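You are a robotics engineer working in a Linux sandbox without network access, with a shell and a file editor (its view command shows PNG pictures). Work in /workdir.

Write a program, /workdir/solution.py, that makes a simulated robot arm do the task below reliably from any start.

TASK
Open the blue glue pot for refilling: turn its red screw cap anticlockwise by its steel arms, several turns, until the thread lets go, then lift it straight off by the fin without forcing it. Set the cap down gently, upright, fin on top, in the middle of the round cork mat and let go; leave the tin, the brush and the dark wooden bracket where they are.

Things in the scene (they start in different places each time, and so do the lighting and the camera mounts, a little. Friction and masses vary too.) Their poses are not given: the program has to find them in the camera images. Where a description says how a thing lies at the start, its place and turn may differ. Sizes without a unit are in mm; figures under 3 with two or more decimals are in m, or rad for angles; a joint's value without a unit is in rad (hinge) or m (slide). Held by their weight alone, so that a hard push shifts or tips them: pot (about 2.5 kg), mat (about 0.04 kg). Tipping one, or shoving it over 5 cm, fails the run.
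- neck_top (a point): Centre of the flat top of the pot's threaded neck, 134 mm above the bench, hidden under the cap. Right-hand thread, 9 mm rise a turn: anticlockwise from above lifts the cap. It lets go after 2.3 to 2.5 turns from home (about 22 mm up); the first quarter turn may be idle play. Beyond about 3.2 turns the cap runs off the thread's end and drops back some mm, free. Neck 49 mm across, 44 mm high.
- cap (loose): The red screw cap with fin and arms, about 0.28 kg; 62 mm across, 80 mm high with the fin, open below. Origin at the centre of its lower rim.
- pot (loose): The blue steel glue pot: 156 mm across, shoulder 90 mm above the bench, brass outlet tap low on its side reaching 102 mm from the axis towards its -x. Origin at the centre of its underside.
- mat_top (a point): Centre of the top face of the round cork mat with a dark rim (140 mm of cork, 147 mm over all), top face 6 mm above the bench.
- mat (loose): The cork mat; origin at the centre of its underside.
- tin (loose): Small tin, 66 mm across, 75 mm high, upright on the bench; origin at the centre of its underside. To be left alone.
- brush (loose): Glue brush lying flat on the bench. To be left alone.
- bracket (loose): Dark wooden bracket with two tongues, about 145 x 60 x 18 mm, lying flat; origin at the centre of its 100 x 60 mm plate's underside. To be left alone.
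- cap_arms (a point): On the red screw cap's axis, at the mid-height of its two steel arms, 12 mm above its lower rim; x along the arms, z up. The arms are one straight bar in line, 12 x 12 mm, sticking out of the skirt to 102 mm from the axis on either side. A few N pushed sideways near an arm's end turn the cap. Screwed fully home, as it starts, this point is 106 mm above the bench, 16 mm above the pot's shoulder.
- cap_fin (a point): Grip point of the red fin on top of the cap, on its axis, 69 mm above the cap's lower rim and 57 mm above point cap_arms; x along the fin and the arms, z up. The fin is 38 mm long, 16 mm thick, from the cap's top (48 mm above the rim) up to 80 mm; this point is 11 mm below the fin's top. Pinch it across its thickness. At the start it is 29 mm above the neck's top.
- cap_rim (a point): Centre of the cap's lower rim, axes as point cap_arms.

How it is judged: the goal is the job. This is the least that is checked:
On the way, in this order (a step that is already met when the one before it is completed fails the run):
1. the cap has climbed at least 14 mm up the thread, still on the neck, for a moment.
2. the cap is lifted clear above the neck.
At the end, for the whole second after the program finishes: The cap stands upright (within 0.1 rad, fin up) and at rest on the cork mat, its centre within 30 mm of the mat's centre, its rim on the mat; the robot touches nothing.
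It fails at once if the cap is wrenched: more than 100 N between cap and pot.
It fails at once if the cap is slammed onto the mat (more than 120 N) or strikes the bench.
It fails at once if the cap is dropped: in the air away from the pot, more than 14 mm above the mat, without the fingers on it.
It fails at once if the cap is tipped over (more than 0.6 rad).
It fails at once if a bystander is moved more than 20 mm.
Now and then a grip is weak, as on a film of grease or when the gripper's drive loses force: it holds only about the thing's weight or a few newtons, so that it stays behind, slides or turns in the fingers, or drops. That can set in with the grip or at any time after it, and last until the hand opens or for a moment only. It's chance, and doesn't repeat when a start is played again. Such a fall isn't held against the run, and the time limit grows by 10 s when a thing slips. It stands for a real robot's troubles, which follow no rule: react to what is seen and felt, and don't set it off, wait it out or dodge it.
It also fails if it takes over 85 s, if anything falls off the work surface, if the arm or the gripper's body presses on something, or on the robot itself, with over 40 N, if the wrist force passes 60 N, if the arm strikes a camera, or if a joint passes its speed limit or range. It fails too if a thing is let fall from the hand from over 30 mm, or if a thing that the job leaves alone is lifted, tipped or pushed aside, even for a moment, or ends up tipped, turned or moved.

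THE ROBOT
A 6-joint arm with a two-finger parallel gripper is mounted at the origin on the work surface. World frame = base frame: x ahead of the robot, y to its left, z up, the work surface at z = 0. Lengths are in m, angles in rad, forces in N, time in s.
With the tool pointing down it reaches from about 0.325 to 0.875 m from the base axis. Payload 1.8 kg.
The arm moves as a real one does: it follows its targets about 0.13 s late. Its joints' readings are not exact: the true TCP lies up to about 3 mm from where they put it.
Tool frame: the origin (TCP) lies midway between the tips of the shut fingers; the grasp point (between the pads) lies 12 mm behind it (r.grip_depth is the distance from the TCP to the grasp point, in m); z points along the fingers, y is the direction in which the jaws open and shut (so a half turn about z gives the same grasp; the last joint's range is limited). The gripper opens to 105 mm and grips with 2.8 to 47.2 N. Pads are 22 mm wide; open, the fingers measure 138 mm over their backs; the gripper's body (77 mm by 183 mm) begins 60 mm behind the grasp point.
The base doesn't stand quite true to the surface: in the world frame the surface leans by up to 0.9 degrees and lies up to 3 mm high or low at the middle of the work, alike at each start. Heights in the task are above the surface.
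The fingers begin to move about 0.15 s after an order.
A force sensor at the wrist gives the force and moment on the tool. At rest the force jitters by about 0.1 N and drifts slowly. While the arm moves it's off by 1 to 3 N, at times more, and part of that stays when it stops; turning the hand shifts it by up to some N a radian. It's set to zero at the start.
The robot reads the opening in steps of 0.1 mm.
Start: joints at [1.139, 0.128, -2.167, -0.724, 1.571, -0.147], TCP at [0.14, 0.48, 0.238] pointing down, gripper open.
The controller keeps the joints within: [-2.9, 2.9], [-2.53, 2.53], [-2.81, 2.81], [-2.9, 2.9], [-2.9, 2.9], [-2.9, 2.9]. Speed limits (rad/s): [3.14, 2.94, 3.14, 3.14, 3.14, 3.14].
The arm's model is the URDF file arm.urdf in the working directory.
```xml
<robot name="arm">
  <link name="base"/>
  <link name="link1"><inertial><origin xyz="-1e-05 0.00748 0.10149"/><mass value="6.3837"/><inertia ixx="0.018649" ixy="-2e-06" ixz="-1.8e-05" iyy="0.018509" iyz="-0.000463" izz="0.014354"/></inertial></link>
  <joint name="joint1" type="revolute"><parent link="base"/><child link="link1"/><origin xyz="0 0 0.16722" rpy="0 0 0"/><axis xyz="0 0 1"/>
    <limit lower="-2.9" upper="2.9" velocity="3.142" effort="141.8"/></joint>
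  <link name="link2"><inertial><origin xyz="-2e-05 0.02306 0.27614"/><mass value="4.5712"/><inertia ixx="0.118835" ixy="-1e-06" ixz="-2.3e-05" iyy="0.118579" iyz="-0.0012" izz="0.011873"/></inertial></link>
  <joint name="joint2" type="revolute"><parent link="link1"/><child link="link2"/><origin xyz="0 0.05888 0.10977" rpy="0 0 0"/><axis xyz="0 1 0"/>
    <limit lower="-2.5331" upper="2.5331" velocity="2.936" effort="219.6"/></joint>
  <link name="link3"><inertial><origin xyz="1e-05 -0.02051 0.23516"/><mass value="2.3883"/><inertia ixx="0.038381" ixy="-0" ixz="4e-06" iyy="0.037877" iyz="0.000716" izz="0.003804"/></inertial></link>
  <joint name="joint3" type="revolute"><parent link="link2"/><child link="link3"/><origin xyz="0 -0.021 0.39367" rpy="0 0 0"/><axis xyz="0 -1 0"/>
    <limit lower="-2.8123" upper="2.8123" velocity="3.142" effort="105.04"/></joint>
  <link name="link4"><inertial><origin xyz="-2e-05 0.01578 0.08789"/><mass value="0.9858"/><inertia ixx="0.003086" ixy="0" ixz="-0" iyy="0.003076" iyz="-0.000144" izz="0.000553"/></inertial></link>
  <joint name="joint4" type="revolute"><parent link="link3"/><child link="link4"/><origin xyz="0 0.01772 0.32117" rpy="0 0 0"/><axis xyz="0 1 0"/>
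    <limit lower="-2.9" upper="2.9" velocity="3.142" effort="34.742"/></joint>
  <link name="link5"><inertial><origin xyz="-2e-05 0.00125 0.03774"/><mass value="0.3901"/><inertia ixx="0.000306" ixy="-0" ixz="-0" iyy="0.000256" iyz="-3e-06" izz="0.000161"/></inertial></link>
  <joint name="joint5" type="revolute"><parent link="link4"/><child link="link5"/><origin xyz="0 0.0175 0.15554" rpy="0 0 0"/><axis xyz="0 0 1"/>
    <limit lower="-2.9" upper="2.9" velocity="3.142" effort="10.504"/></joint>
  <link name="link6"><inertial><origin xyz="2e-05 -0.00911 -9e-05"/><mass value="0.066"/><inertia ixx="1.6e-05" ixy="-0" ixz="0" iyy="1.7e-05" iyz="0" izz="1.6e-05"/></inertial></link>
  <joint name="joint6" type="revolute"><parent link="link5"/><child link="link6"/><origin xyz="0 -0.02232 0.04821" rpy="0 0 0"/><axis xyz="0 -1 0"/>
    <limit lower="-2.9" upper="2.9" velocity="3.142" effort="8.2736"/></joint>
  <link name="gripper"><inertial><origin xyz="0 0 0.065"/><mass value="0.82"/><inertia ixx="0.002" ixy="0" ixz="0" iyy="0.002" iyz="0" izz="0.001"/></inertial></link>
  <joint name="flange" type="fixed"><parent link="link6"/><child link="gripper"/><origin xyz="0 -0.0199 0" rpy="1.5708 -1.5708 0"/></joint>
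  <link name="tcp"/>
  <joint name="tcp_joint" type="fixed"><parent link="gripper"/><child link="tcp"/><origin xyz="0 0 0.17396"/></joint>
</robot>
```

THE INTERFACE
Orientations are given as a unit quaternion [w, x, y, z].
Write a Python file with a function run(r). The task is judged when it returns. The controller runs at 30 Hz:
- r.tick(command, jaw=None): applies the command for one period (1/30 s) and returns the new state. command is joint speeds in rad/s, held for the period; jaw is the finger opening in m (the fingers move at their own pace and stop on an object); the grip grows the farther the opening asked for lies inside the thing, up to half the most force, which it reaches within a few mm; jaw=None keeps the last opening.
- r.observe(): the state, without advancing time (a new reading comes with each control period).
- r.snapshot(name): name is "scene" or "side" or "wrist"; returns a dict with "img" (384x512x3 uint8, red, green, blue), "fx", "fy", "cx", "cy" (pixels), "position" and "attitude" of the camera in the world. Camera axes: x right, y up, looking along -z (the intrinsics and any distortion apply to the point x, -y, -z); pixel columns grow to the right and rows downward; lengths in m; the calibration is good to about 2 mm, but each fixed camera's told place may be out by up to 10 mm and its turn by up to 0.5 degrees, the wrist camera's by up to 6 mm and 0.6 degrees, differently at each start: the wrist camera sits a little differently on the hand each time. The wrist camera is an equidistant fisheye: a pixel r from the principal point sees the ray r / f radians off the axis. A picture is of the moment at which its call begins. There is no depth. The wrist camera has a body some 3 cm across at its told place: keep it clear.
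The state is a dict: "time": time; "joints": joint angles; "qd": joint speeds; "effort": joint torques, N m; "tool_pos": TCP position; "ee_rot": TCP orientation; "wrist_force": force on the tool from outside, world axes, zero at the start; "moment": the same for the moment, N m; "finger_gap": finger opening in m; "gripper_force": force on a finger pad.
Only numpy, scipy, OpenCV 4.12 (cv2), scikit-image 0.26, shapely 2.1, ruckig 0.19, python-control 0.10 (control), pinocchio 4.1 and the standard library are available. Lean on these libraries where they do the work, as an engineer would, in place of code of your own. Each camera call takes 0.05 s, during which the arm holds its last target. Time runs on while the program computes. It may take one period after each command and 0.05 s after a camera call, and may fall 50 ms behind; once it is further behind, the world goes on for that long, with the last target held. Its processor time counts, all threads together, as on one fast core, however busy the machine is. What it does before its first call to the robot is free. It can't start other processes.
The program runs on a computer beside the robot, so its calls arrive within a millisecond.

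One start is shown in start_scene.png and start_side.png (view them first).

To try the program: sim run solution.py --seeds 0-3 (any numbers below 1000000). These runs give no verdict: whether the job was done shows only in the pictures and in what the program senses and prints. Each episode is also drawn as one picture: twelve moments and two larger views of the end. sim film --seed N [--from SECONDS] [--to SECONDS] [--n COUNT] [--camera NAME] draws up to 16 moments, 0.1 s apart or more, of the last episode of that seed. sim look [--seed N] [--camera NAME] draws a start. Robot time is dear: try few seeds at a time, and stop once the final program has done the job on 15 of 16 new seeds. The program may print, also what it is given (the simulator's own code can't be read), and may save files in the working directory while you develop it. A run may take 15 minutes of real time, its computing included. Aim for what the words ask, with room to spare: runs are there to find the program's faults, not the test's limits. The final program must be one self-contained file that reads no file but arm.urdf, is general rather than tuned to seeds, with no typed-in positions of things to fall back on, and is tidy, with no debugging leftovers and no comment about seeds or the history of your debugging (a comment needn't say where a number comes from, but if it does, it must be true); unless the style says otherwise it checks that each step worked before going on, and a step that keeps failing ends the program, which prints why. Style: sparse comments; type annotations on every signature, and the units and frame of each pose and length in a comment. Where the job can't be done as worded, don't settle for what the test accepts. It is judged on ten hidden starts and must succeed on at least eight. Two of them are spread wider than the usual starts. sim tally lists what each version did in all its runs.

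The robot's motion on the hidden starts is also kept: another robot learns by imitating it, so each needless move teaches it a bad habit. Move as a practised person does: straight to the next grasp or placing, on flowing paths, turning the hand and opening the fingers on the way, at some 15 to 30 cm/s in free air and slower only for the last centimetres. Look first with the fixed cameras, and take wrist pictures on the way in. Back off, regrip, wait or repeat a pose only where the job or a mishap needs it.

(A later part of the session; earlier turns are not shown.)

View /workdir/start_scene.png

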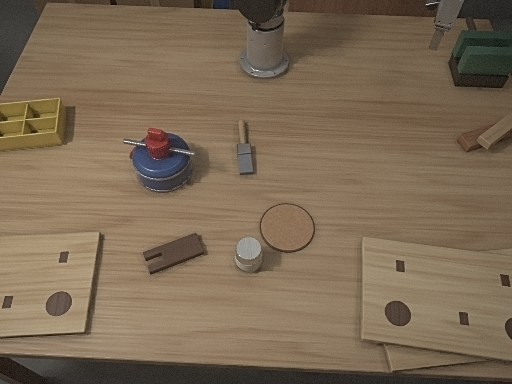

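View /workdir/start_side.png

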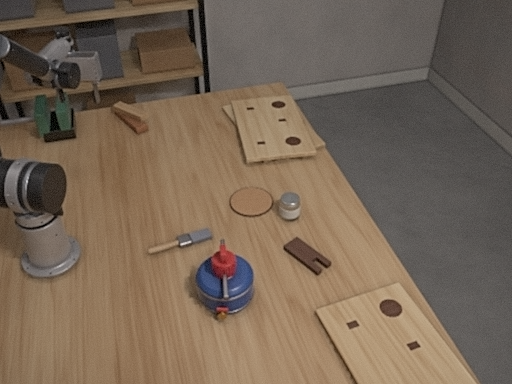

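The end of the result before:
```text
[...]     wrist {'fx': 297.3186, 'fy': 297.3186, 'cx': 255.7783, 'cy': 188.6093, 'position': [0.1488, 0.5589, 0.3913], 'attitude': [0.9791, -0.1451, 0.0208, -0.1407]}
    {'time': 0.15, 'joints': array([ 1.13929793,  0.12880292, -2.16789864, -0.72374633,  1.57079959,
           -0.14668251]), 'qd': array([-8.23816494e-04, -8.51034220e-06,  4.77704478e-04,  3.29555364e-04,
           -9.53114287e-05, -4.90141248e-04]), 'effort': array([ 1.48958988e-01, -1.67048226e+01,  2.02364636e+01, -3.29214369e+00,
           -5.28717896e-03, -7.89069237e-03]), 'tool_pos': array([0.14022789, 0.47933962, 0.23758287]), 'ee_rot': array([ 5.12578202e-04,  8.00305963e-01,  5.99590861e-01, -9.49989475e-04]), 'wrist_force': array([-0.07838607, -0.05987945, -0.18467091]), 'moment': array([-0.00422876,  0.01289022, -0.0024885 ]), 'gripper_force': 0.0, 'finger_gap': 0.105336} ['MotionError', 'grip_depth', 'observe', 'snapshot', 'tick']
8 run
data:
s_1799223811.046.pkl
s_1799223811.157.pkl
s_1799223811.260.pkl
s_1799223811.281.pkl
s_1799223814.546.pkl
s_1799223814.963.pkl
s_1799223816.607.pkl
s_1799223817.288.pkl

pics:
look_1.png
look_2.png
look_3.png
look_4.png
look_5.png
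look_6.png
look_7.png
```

```bash
cd /workdir; cat > dev/v.py <<'E'
import pickle,glob,cv2,numpy as np
from scipy.spatial.transform import Rotation as Ro
D=[pickle.load(open(f,'rb')) for f in sorted(glob.glob('data/s_*'))]
q=lambda a:Ro.from_quat(a,scalar_first=True).as_matrix()
d=D[0];R=q(d['state']['ee_rot']);print(R.T@(d['wrist']['position']-d['state']['tool_pos']),R.T@q(d['wrist']['attitude']),sep='\n'); print(d['wrist'].keys(),d['scene'].keys())
for n in('side','wrist'):
    I=[d[n]['img'][...,::-1] for d in D]
    cv2.imwrite(f'm_{n}.png',np.vstack([np.hstack(I[0:3]),np.hstack(I[3:6]),np.hstack([I[6],I[7],D[7]['scene']['img'][...,::-1]])]))
E
python3 dev/v.py
```

View /workdir/m_side.png

View /workdir/m_wrist.png

```text
[ 0.07839484 -0.01413575 -0.15392039]
[[-6.42944249e-04  9.57617613e-01  2.88041826e-01]
 [ 9.99999737e-01  7.12106263e-04 -1.35332496e-04]
 [-3.34713169e-04  2.88041663e-01 -9.57617820e-01]]
dict_keys(['img', 'fx', 'fy', 'cx', 'cy', 'position', 'attitude']) dict_keys(['img', 'fx', 'fy', 'cx', 'cy', 'position', 'attitude'])
```

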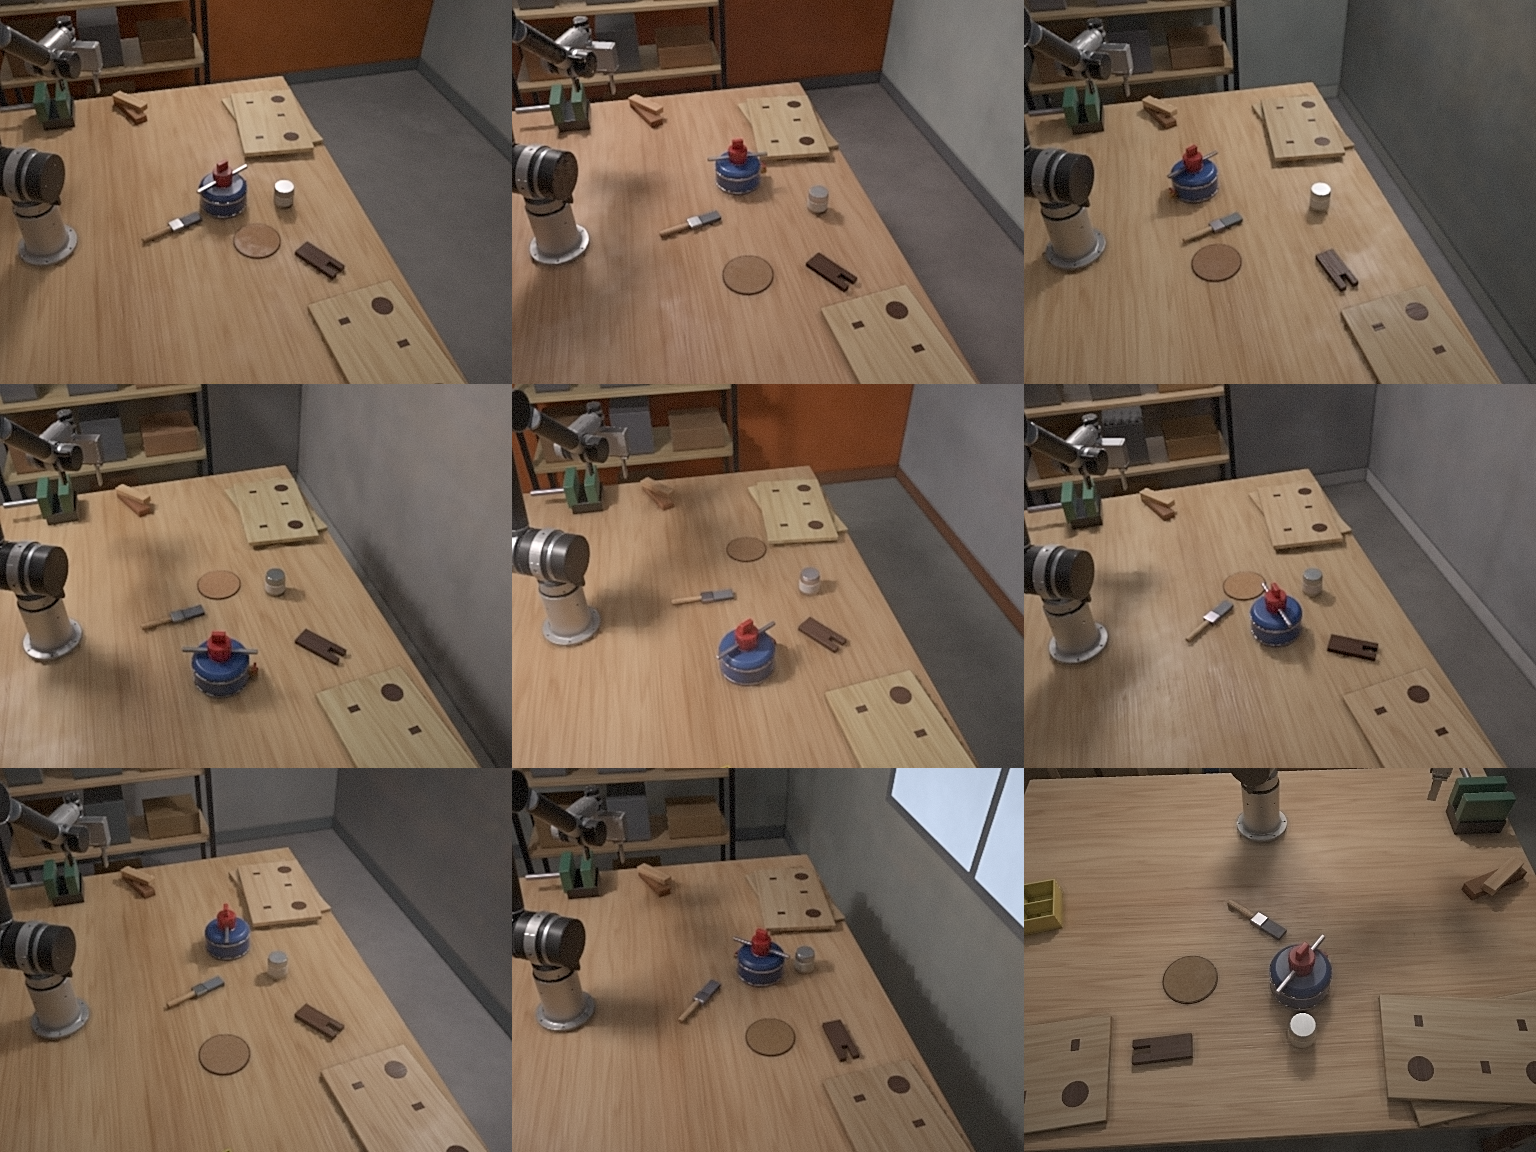

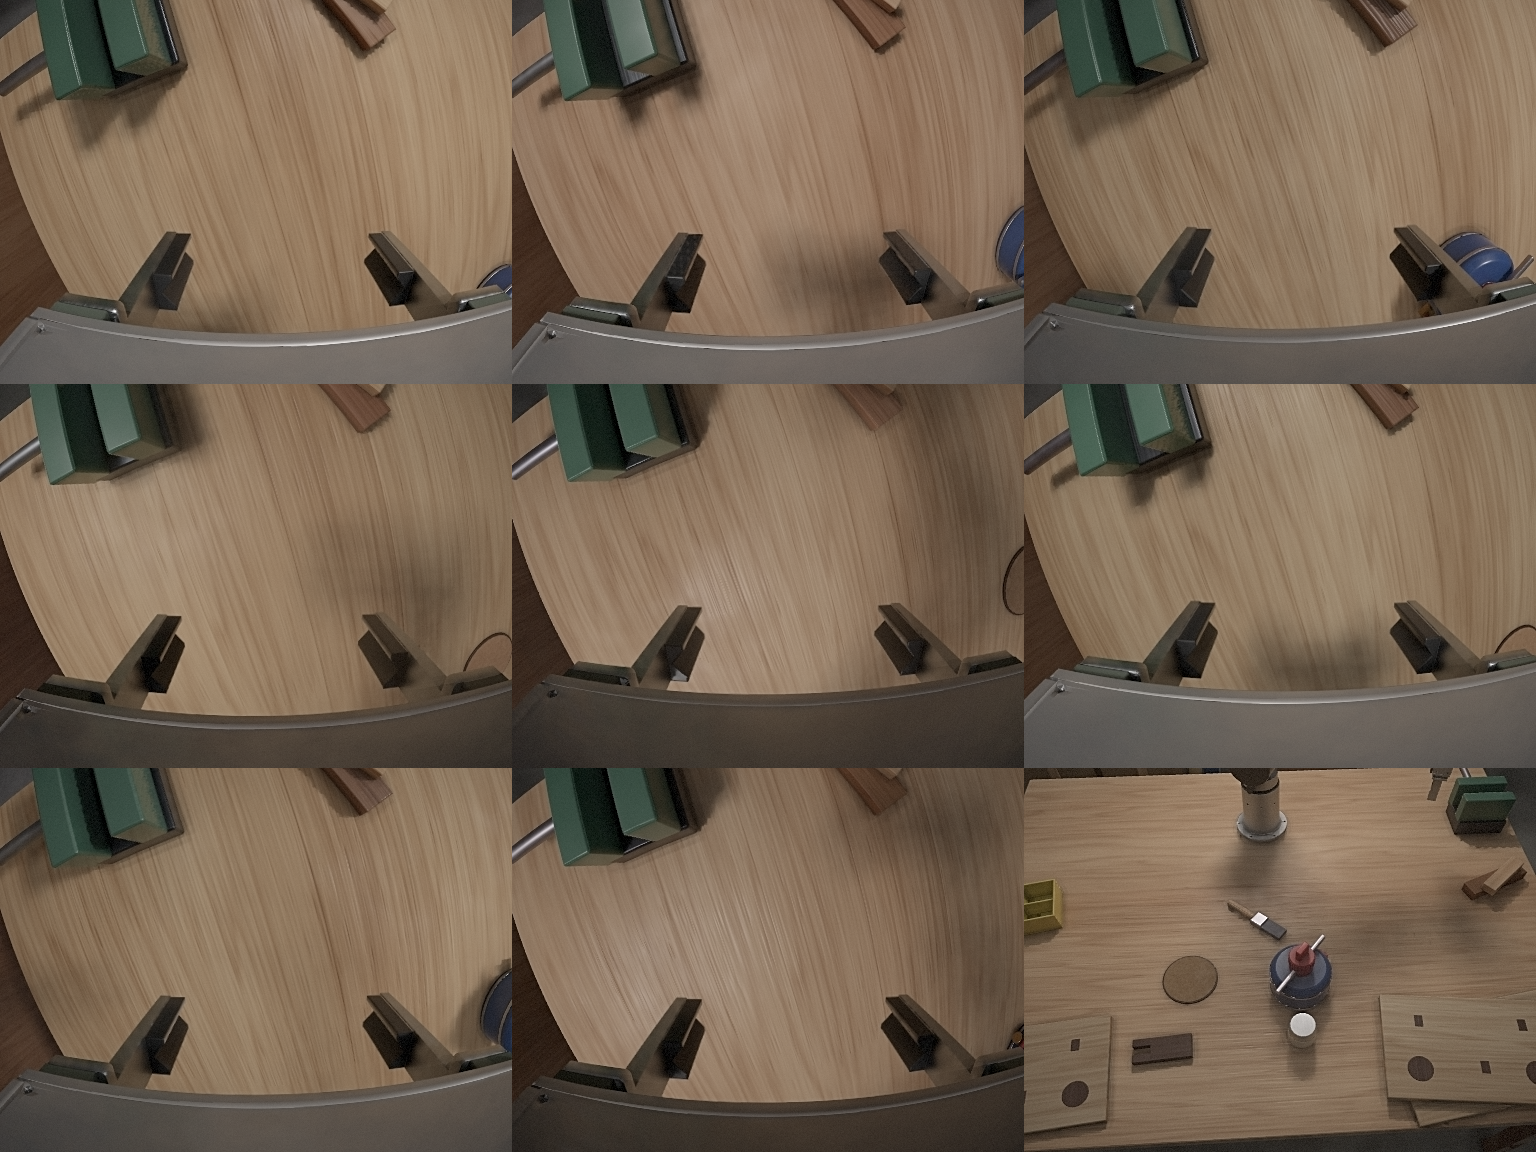

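```bash
cd /workdir; cat > dev/v2.py <<'E'
import pickle,glob,cv2,numpy as np
D=[pickle.load(open(f,'rb')) for f in sorted(glob.glob('data/s_*'))]
rows=[]
for n in('scene','side'):
    a=[];b=[]
    for d in D:
        im=d[n]['img'];f=im.astype(np.float32)+4
        blue=(f[...,2]-f[...,0])/f.sum(2); m=(blue>.12).astype(np.uint8)
        k,l,st,c=cv2.connectedComponentsWithStats(m);i=1+st[1:,4].argmax();x,y=c[i].astype(int)
        cr=im[y-55:y+35,x-45:x+45];ff=cr.astype(np.float32)+4
        a.append(cv2.resize(cr[...,::-1],None,fx=2.6,fy=2.6,interpolation=cv2.INTER_CUBIC))
        red=(ff[...,0]-ff[...,1])/(ff[...,0]+ff[...,1])
        b.append(cv2.resize(cv2.applyColorMap(np.clip(red*400,0,255).astype(np.uint8),cv2.COLORMAP_JET),None,fx=2.6,fy=2.6))
    rows+=[np.hstack(a),np.hstack(b)]
cv2.imwrite('m.png',np.vstack(rows))
a=[cv2.resize(d['wrist']['img'][210:330,130:440,::-1],None,fx=3,fy=3,interpolation=cv2.INTER_CUBIC) for d in D[:6]]
cv2.imwrite('m2.png',np.vstack([np.hstack(a[i:i+2]) for i in(0,2,4)]))
E
python3 dev/v2.py
```

View /workdir/m.png

View /workdir/m2.png

```text
Traceback (most recent call last):
  File "/workdir/dev/v2.py", line 11, in <module>
    a.append(cv2.resize(cr[...,::-1],None,fx=2.6,fy=2.6,interpolation=cv2.INTER_CUBIC))
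             ~~~~~~~~~~^^^^^^^^^^^^^^^^^^^^^^^^^^^^^^^^^^^^^^^^^^^^^^^^^^^^^^^^^^^^^^^
cv2.error: OpenCV(4.12.0) /io/opencv/modules/imgproc/src/resize.cpp:4208: error: (-215:Assertion failed) !ssize.empty() in function 'resize'
```

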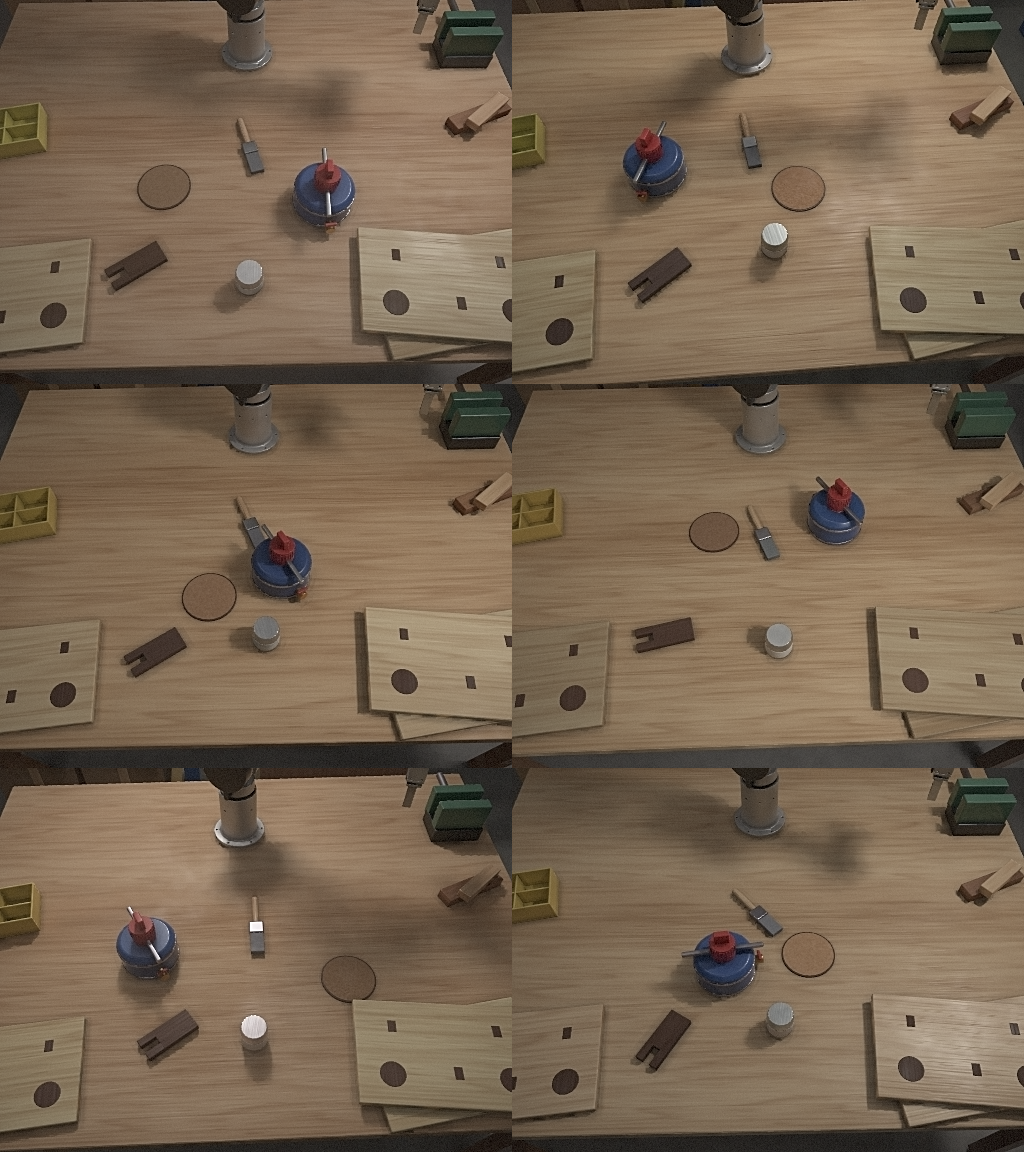

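```text
The path /workdir/m2.png does not exist. Please provide a valid path.
```

```bash
cd /workdir; sed -i 's/m=(blue>.12).astype(np.uint8)/m=(blue>.12).astype(np.uint8);m[:100]=0;m[:,400:]=0;m[340:]=0;m[:,:100]=0/' dev/v2.py; python3 dev/v2.py
```

View /workdir/m.png

View /workdir/m2.png

```text
Traceback (most recent call last):
  File "/workdir/dev/v2.py", line 9, in <module>
    k,l,st,c=cv2.connectedComponentsWithStats(m);i=1+st[1:,4].argmax();x,y=c[i].astype(int)
                                                     ~~~~~~~~~~~~~~~^^
ValueError: attempt to get argmax of an empty sequence
```

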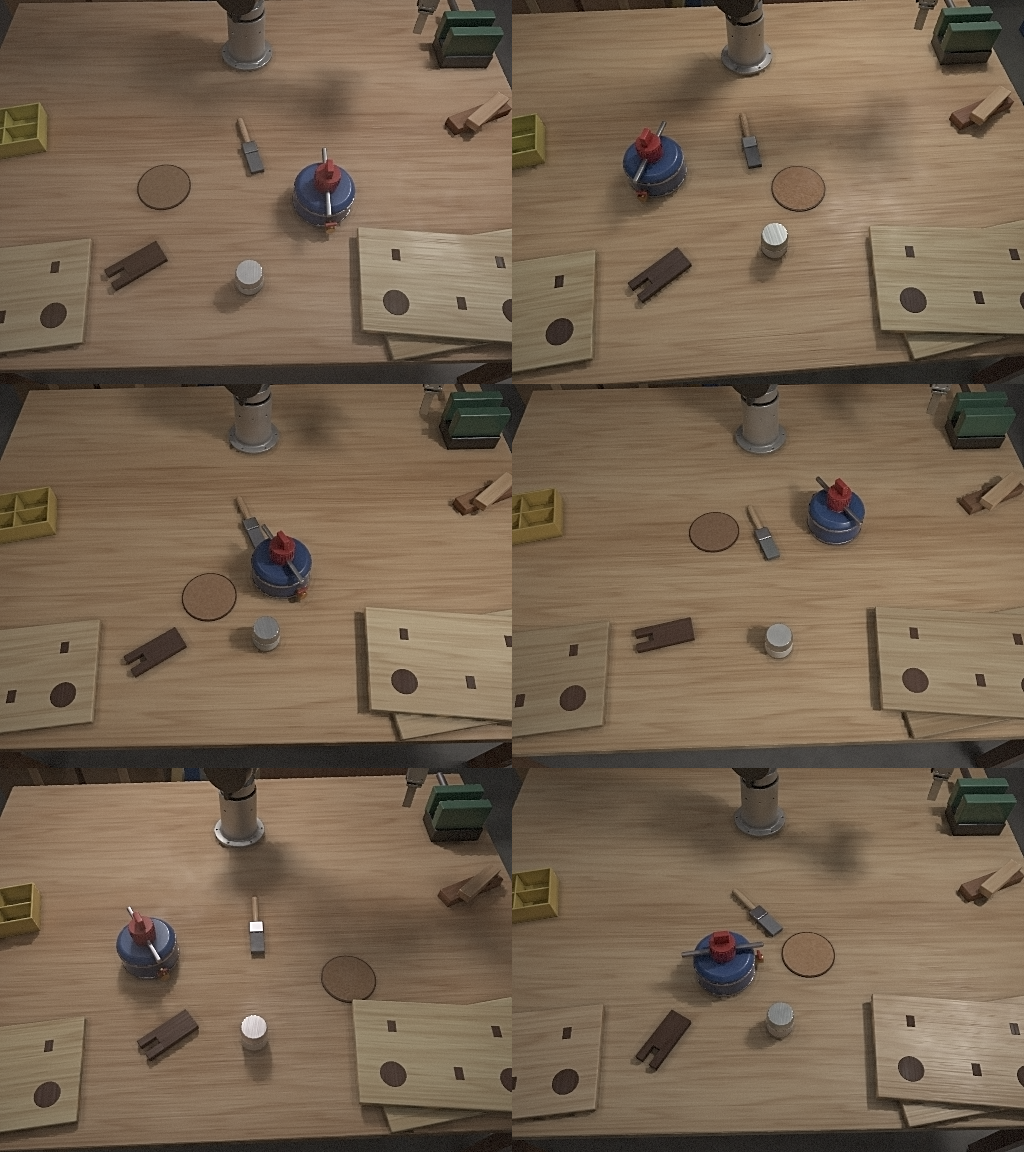

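```text
The path /workdir/m2.png does not exist. Please provide a valid path.
```

```bash
cd /workdir; sed -i 's/blue>.12/blue>.03/' dev/v2.py; python3 dev/v2.py && echo ok
```

View /workdir/m.png

View /workdir/m2.png

```text
ok
```

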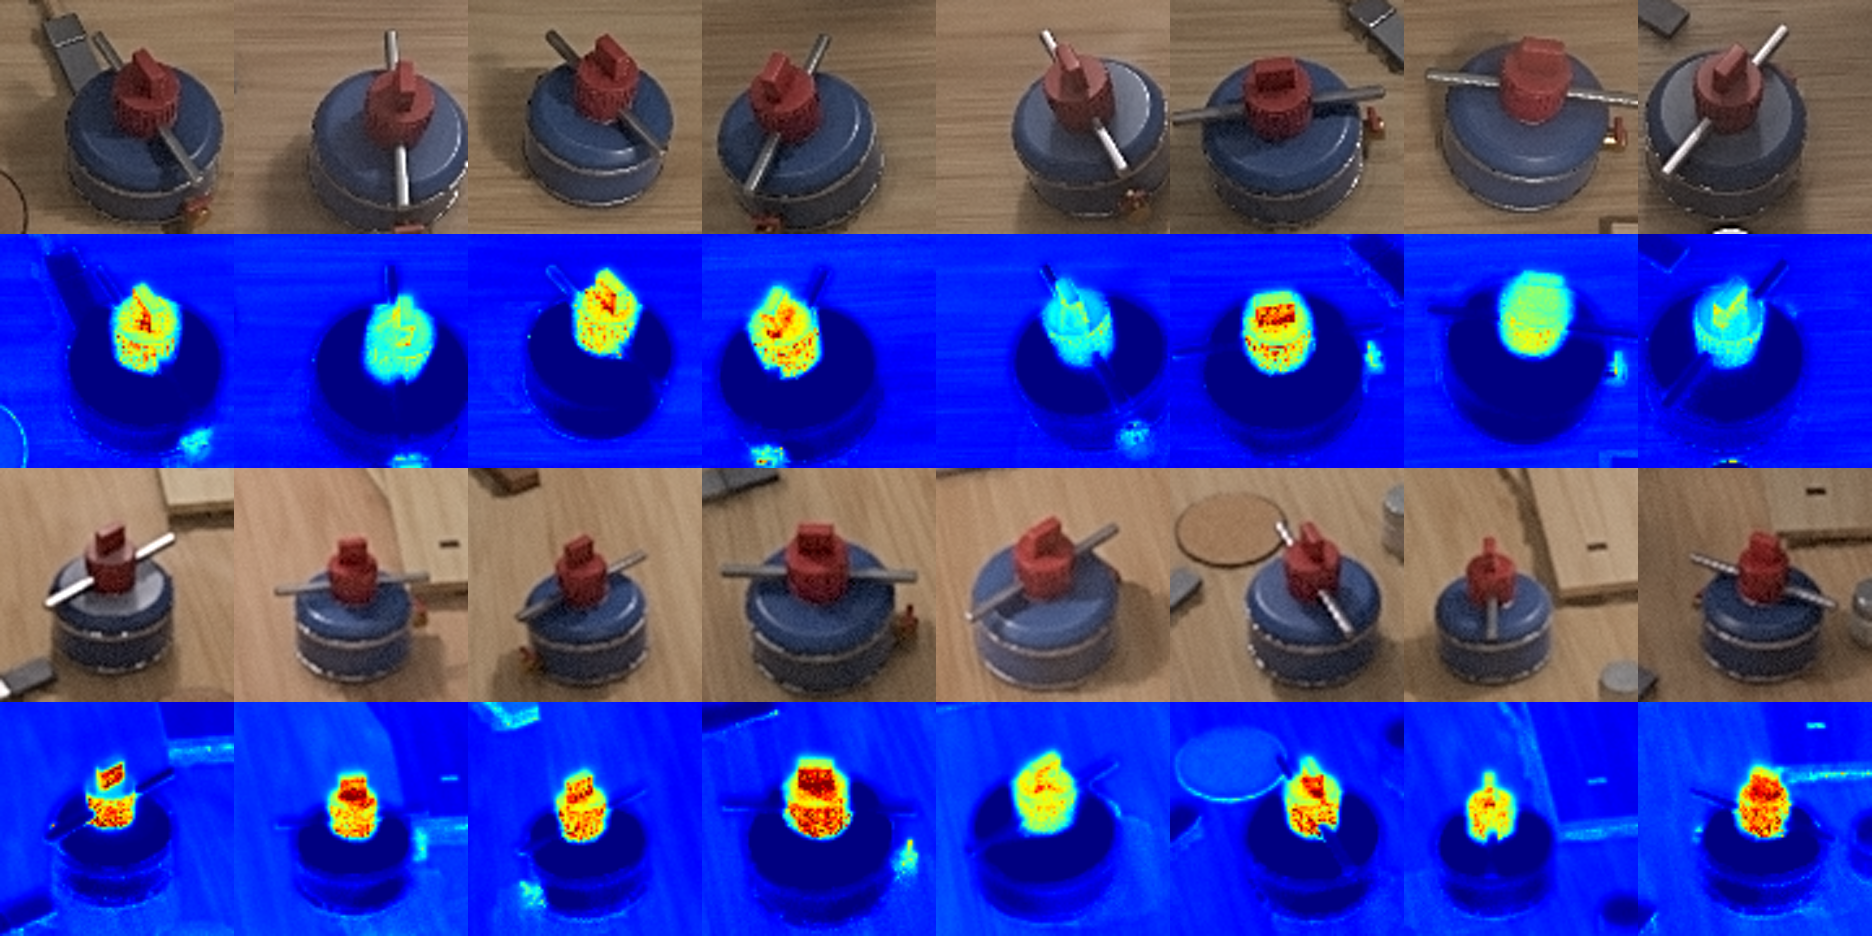

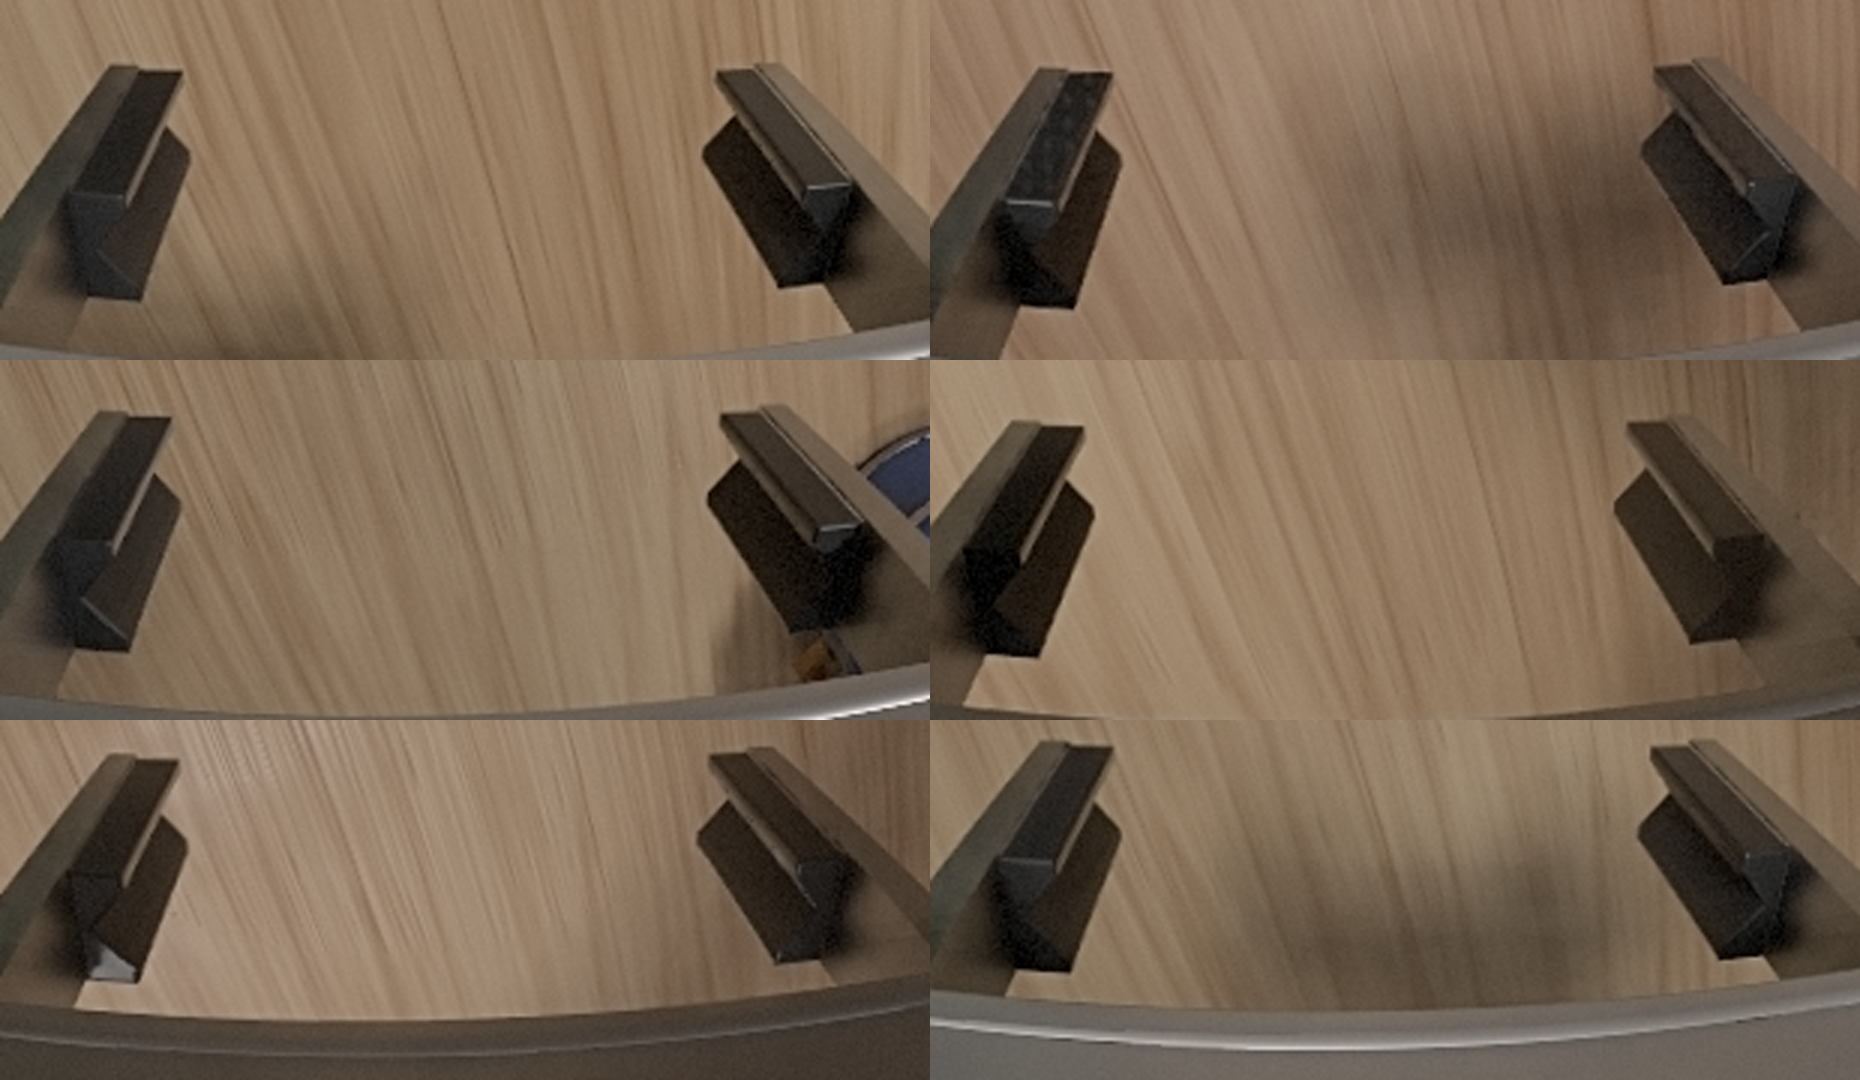

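```bash
cd /workdir; cat > dev/v3.py <<'E'
import pickle,glob,cv2,numpy as np,time
from scipy.spatial.transform import Rotation as Ro
D=[pickle.load(open(f,'rb')) for f in sorted(glob.glob('data/s_*'))]
def proj(s,P):
    c=(P-s['position'])@Ro.from_quat(s['attitude'],scalar_first=True).as_matrix()
    return np.stack([s['cx']+s['fx']*c[...,0]/-c[...,2],s['cy']+s['fy']*c[...,1]/c[...,2]],-1).astype(np.float32)
X,Y=np.meshgrid(np.arange(.2,.95,.003),np.arange(-.55,.55,.003),indexing='ij')
rows=[]
for n in('scene','side'):
    a=[];b=[];c=[]
    for d in D[:8:1]:
        im=d[n]['img'];f=cv2.GaussianBlur(im.astype(np.float32),(0,0),.8)
        R,G,B=cv2.split(f)
        red=(R-np.maximum(G,B)-1.0*np.abs(G-B))/(R+20)
        m=proj(d[n],np.dstack([X,Y,X*0+.005]))
        top=cv2.remap(im,m,None,cv2.INTER_LINEAR,borderMode=cv2.BORDER_REPLICATE)
        a.append(top[...,::-1])
        b.append(cv2.applyColorMap(np.clip(cv2.remap(red,m,None,1)*500+60,0,255).astype(np.uint8),cv2.COLORMAP_JET))
        g=np.log(top.astype(np.float32).sum(2)+30)
        c.append(cv2.applyColorMap(np.clip(cv2.morphologyEx(g,cv2.MORPH_BLACKHAT,np.ones((5,5)))*600,0,255).astype(np.uint8),cv2.COLORMAP_JET))
    rows+=[np.hstack([x for x in v]) for v in(a,b,c)]
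M=np.vstack(rows);w=M.shape[1]//8
cv2.imwrite('m.png',np.hstack([M[:,:w*2],M[:,4*w:6*w],M[:,7*w:]]))
import pinocchio as pin
m=pin.buildModelFromUrdf('arm.urdf');da=m.createData();fid=m.getFrameId('tcp')
for r in(.28,.3,.33,.4,.6,.8,.85):
  for lean in(0,.35):
    q=np.array([0,.128,-2.167,-.724,1.571,-.147]);T=pin.SE3(Ro.from_euler('x',np.pi+lean).as_matrix(),np.array([r,0,.1]))
    for i in range(200):
        J=pin.computeFrameJacobian(m,da,q,fid,pin.LOCAL);pin.framesForwardKinematics(m,da,q)
        e=pin.log6(da.oMf[fid].actInv(T)).vector;q=q+.3*np.linalg.solve(J.T@J+1e-4*np.eye(6),J.T@e)
    print(r,lean,q.round(2),np.linalg.norm(e).round(4))
E
python3 dev/v3.py
```

View /workdir/m.png

```text
0.28 0 [-0.26  0.72 -3.07 -2.22  1.57 -0.26] 0.0
0.28 0.35 [-0.51  0.23 -2.94 -1.43  1.87 -0.54] 0.0
0.3 0 [-0.25  0.52 -2.97 -1.92  1.57 -0.25] 0.0
0.3 0.35 [-0.48  0.25 -2.89 -1.4   1.88 -0.51] 0.0
0.33 0 [-0.22  0.44 -2.86 -1.72  1.57 -0.22] 0.0
0.33 0.35 [-0.44  0.28 -2.8  -1.36  1.89 -0.46] 0.0
0.4 0 [-0.18  0.42 -2.63 -1.48  1.57 -0.18] 0.0
0.4 0.35 [-0.36  0.36 -2.6  -1.26  1.9  -0.39] 0.0
0.6 0 [-0.12  0.63 -1.99 -1.05  1.57 -0.12] 0.0
0.6 0.35 [-0.24  0.63 -1.97 -0.94  1.91 -0.26] 0.0
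0.8 0 [-0.09  0.98 -1.19 -0.6   1.57 -0.09] 0.0
0.8 0.35 [-0.18  0.99 -1.17 -0.52  1.91 -0.2 ] 0.0
0.85 0 [-0.09  1.11 -0.9  -0.44  1.57 -0.09] 0.0
0.85 0.35 [-0.17  1.12 -0.88 -0.36  1.92 -0.18] 0.0
```

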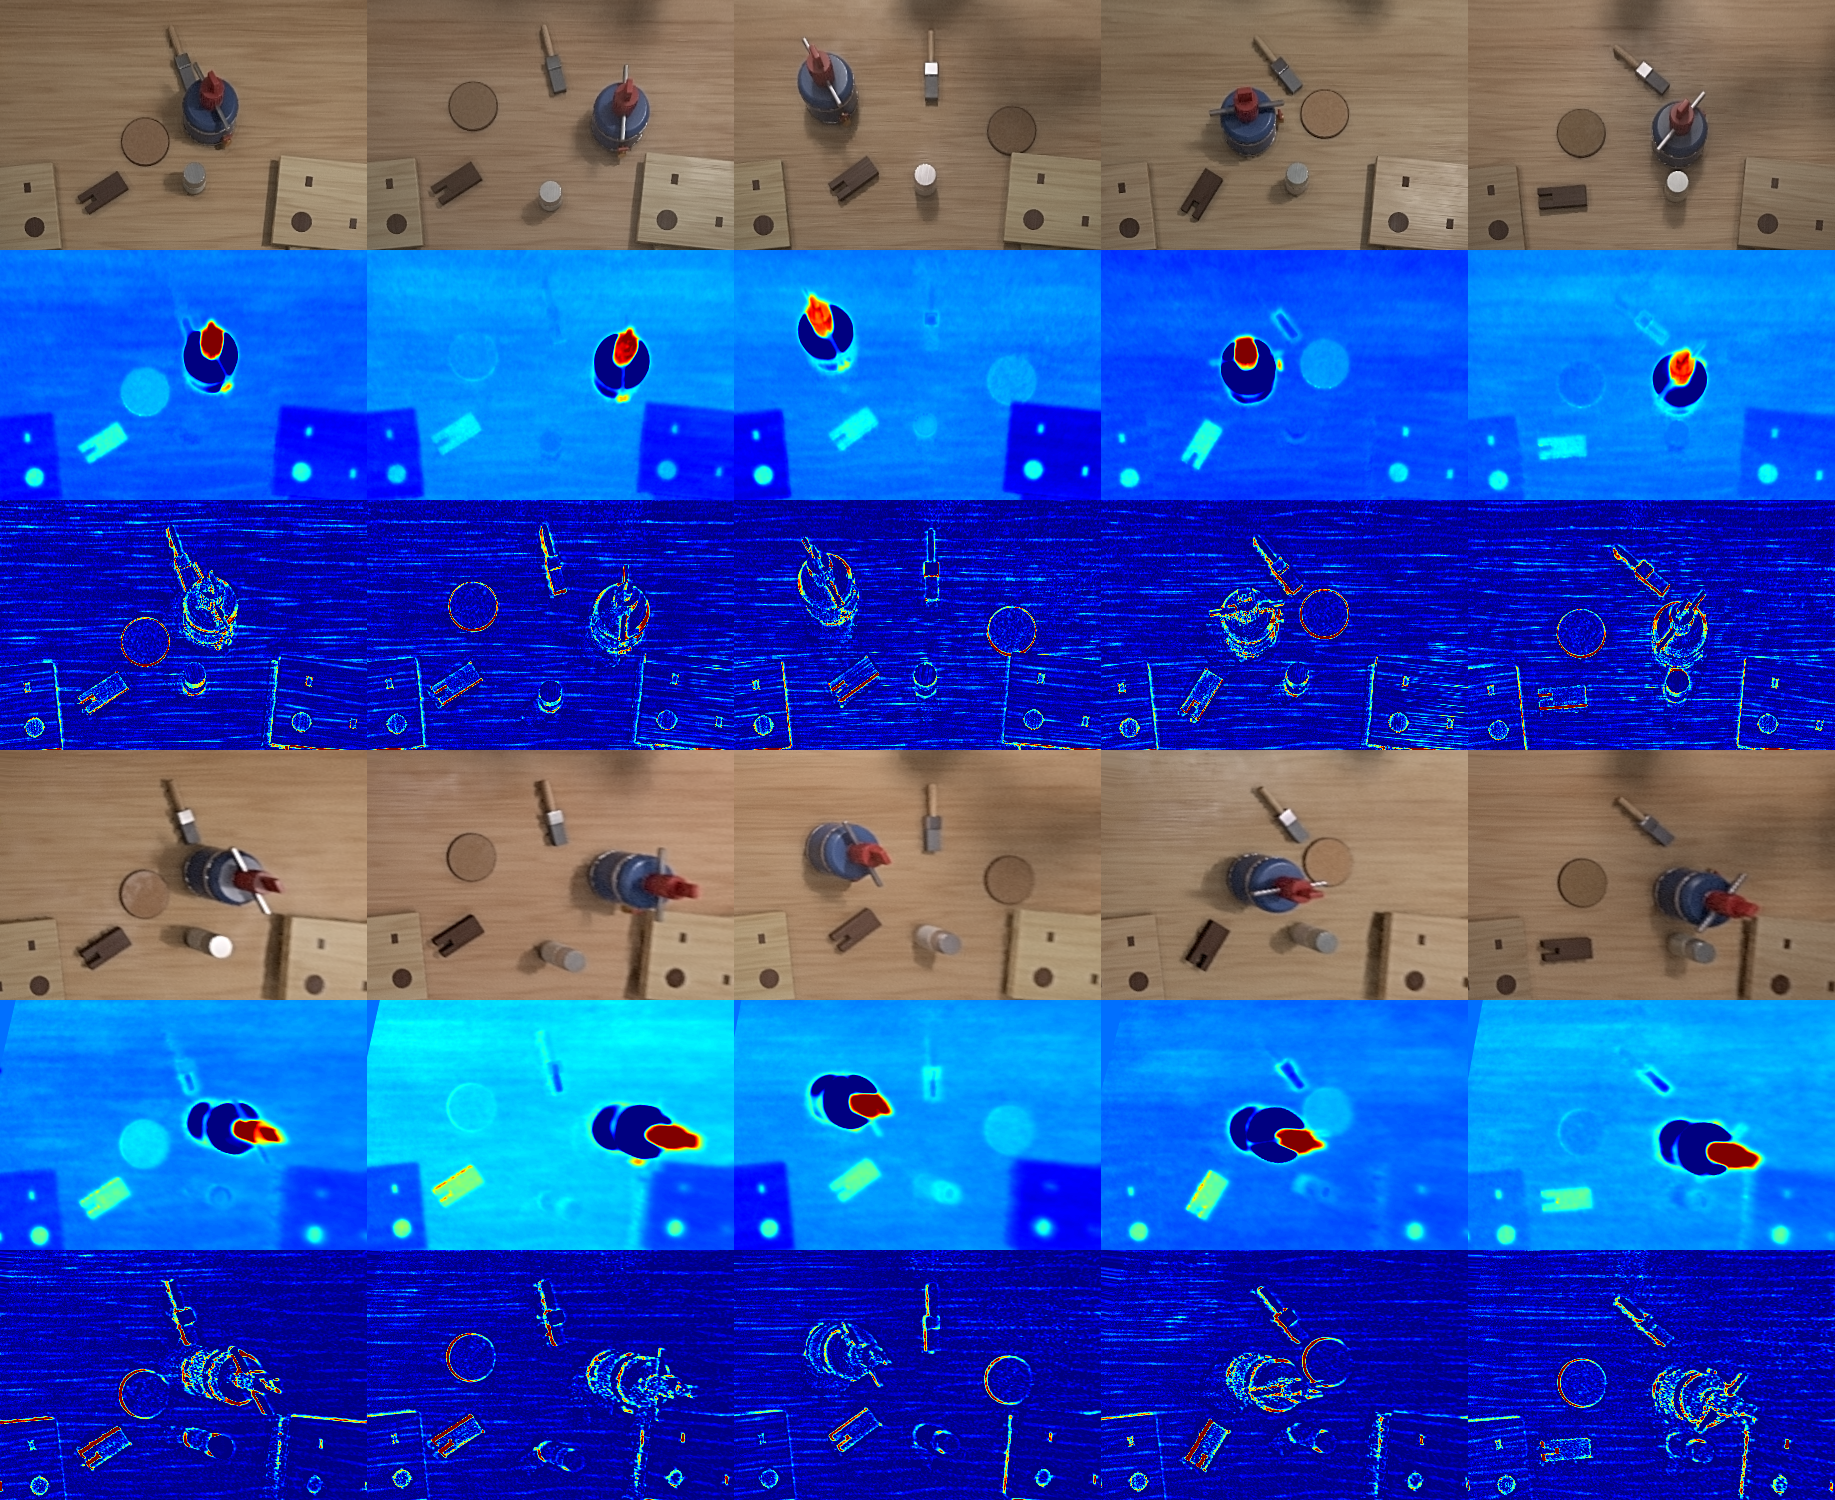

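```bash
cd /workdir; cat > dev/core.py <<'E'
from __future__ import annotations
from dataclasses import dataclass
from typing import Any, Callable
import cv2, numpy as np, pinocchio as pin, ruckig
from scipy.spatial.transform import Rotation
Array = np.ndarray
DT=1/30
def unit(a): return np.stack([np.cos(a), np.sin(a), np.zeros_like(a)], -1)
def wrap(a, period=2*np.pi): return (a+period/2)%period-period/2
class View:
    def __init__(self, shot, fisheye):
        self.rgb = shot["img"].astype(np.float32)
        self.f, self.c = np.array([shot["fx"], shot["fy"]]), np.array([shot["cx"], shot["cy"]])
        self.pos = np.array(shot["position"]); self.rot = Rotation.from_quat(shot["attitude"], scalar_first=True).as_matrix()
        self.fisheye = fisheye
        r, g, b = cv2.split(cv2.GaussianBlur(self.rgb, (0, 0), 0.8))
        self.red = (r - np.maximum(g, b) - np.abs(g - b)) / (r + 20)
        self.blue = (b - r) / (r + b + 20)
        self.light = np.log(self.rgb.sum(2) + 30)
    def project(self, p):
        c = (p - self.pos) @ self.rot * [1, -1, -1]
        if self.fisheye:
            rho = np.hypot(c[..., :1], c[..., 1:2]) + 1e-9
            return self.c + self.f * c[..., :2] * np.arctan2(rho, c[..., 2:]) / rho
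        return self.c + self.f * c[..., :2] / c[..., 2:]
def sample(ch, px): return cv2.remap(ch, px.astype(np.float32), None, cv2.INTER_LINEAR, borderMode=cv2.BORDER_REPLICATE)
CELL=.004
GRID=np.stack(np.meshgrid(np.arange(.2,.95,CELL),np.arange(-.55,.55,CELL),[0.],indexing='ij'),-1)[:,:,0]
UP=np.array([0,0,1.])
def ring(a,b):
    n=int(b/CELL)+1; d=np.hypot(*np.mgrid[-n:n+1,-n:n+1])*CELL; k=((d>=a)&(d<=b)).astype(np.float32); return k/k.sum()
def find_pot(views):
    S=[]
    for v in views:
        red=cv2.filter2D(np.clip(sample(v.red,v.project(GRID+.13*UP)),0,.4),-1,ring(0,.034))
        blue=cv2.filter2D((sample(v.blue,v.project(GRID+.09*UP))>-.03).astype(np.float32),-1,ring(.04,.07))
        S.append(red*cv2.dilate(blue,np.ones((7,7))))
    s=np.prod(S,0);i=np.unravel_index(s.argmax(),s.shape);return GRID[i]+.094*UP
class Arm:
    def __init__(s,r):
        s.m=pin.buildModelFromUrdf('arm.urdf');s.d=s.m.createData();s.f=s.m.getFrameId('tcp');s.r=r
        s.st=r.observe();s.q=s.st['joints'].copy();s.log=[]
        R=Rotation.from_quat(s.st['ee_rot'],scalar_first=True).as_matrix()
        s.pose=np.r_[s.st['tool_pos'],np.arctan2(R[1,0],R[0,0]),0]
    def go(s,p,jaw=None):
        R=Rotation.from_euler('xz',[np.pi+p[4],p[3]]).as_matrix();q=s.q.copy()
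        for _ in range(3):
            J=pin.computeFrameJacobian(s.m,s.d,q,s.f,pin.LOCAL_WORLD_ALIGNED);T=pin.updateFramePlacement(s.m,s.d,s.f)
            q+=np.linalg.solve(J,np.r_[p[:3]-T.translation,pin.log3(R@T.rotation.T)])
        s.st=s.r.tick((q-s.q)/DT,jaw);s.q=q;s.pose=p;s.log.append((p,q,s.st))
E
cat > dev/cap2.py <<'E'
import pickle,time
exec(open('dev/core.py').read().replace('from __future__ import annotations',''))
def run(r):
    d={n:r.snapshot(n) for n in("scene","side","wrist")};d['state']=r.observe()
    c=find_pot([View(d[n],False) for n in('scene','side')]);a=Arm(r);print(c);S=[]
    def mv(p,T,jaw=None,snaps=()):
        p0=a.pose.copy();n=int(T*30)
        for i in range(1,n+1):
            u=i/n;s=u*u*(3-2*u);x=p0+(p-p0)*s
            rr=np.hypot(*x[:2]);x[:2]*=np.hypot(p0[0],p0[1])*(1-s)/rr+np.hypot(p[0],p[1])*s/rr
            a.go(x,jaw)
            if i in[int(k*n) for k in snaps]:S.append((r.snapshot('wrist'),a.st))
    az=np.arctan2(c[1],c[0]);e=c+.08*unit(np.array(az+2.2))
    mv(np.r_[e[:2],.21,az,0],2.4,0.,(.6,.8,1))
    mv(np.r_[c[:2],.2,az-.5,0],.8,.05,(.6,1))
    for i in range(12):a.go(a.pose)
    S.append((r.snapshot('wrist'),a.st))
    d.update(S=S,c=c,log=a.log);pickle.dump(d,open(f"data/w_{c[0]:.3f}_{c[1]:.3f}.pkl","wb"))
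E
python3 - <<'E'
import sys;sys.path.insert(0,'dev')
from core import *
import pickle,glob
for f in sorted(glob.glob('data/s_*')):
    d=pickle.load(open(f,'rb'));V=[View(d[n],False) for n in('scene','side')];print(find_pot(V),find_pot(V[:1]),find_pot(V[1:]))
E
sim run dev/cap2.py --seeds 8-13
```

```text
[0.564 0.074 0.094] [0.56  0.074 0.094] [0.56  0.05  0.094]
[0.576 0.194 0.094] [0.572 0.198 0.094] [0.576 0.178 0.094]
[0.392 0.198 0.094] [0.396 0.202 0.094] [0.388 0.178 0.094]
[ 0.464 -0.27   0.094] [ 0.472 -0.262  0.094] [ 0.46  -0.286  0.094]
[ 0.496 -0.258  0.094] [ 0.492 -0.258  0.094] [ 0.496 -0.262  0.094]
[ 0.588 -0.102  0.094] [ 0.588 -0.106  0.094] [ 0.584 -0.09   0.094]
[0.564 0.21  0.094] [0.572 0.21  0.094] [0.56  0.202 0.094]
[0.624 0.078 0.094] [0.628 0.078 0.094] [0.624 0.074 0.094]
seed 8: ran (5.44 s, 0.09 s of it while the program computed)
  peaks (forces smoothed over 0.04 s; joint_speed as a share of its limit): {'wrist_N': 0.97, 'joint_speed': 0.22}
  printed:
    [0.5   0.226 0.094]
seed 9: ran (5.5 s, 0.15 s of it while the program computed)
  peaks (forces smoothed over 0.04 s; joint_speed as a share of its limit): {'wrist_N': 1.05, 'joint_speed': 0.23}
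  printed:
    [0.564 0.266 0.094]
seed 10: ran (5.35 s)
  peaks (forces smoothed over 0.04 s; joint_speed as a share of its limit): {'wrist_N': 2.69, 'joint_speed': 0.4}
  printed:
    [ 0.556 -0.238  0.094]
seed 11: ran (5.46 s, 0.11 s of it while the program computed)
  peaks (forces smoothed over 0.04 s; joint_speed as a share of its limit): {'wrist_N': 1.93, 'joint_speed': 0.29}
  printed:
    [ 0.572 -0.062  0.094]
seed 12: ran (5.41 s, 0.06 s of it while the program computed)
  peaks (forces smoothed over 0.04 s; joint_speed as a share of its limit): {'wrist_N': 0.76, 'joint_speed': 0.22}
  printed:
    [0.44  0.274 0.094]
seed 13: ran (5.43 s, 0.08 s of it while the program computed)
  peaks (forces smoothed over 0.04 s; joint_speed as a share of its limit): {'wrist_N': 1.72, 'joint_speed': 0.28}
  printed:
    [ 0.516 -0.03   0.094]
seed 8 drawn, picture: /workdir/pics/film_14_8.png
seed 9 drawn, picture: /workdir/pics/film_14_9.png
seed 10 drawn, picture: /workdir/pics/film_14_10.png
seed 11 drawn, picture: /workdir/pics/film_14_11.png
seed 12 drawn, picture: /workdir/pics/film_14_12.png
seed 13 drawn, picture: /workdir/pics/film_14_13.png
6 run
```

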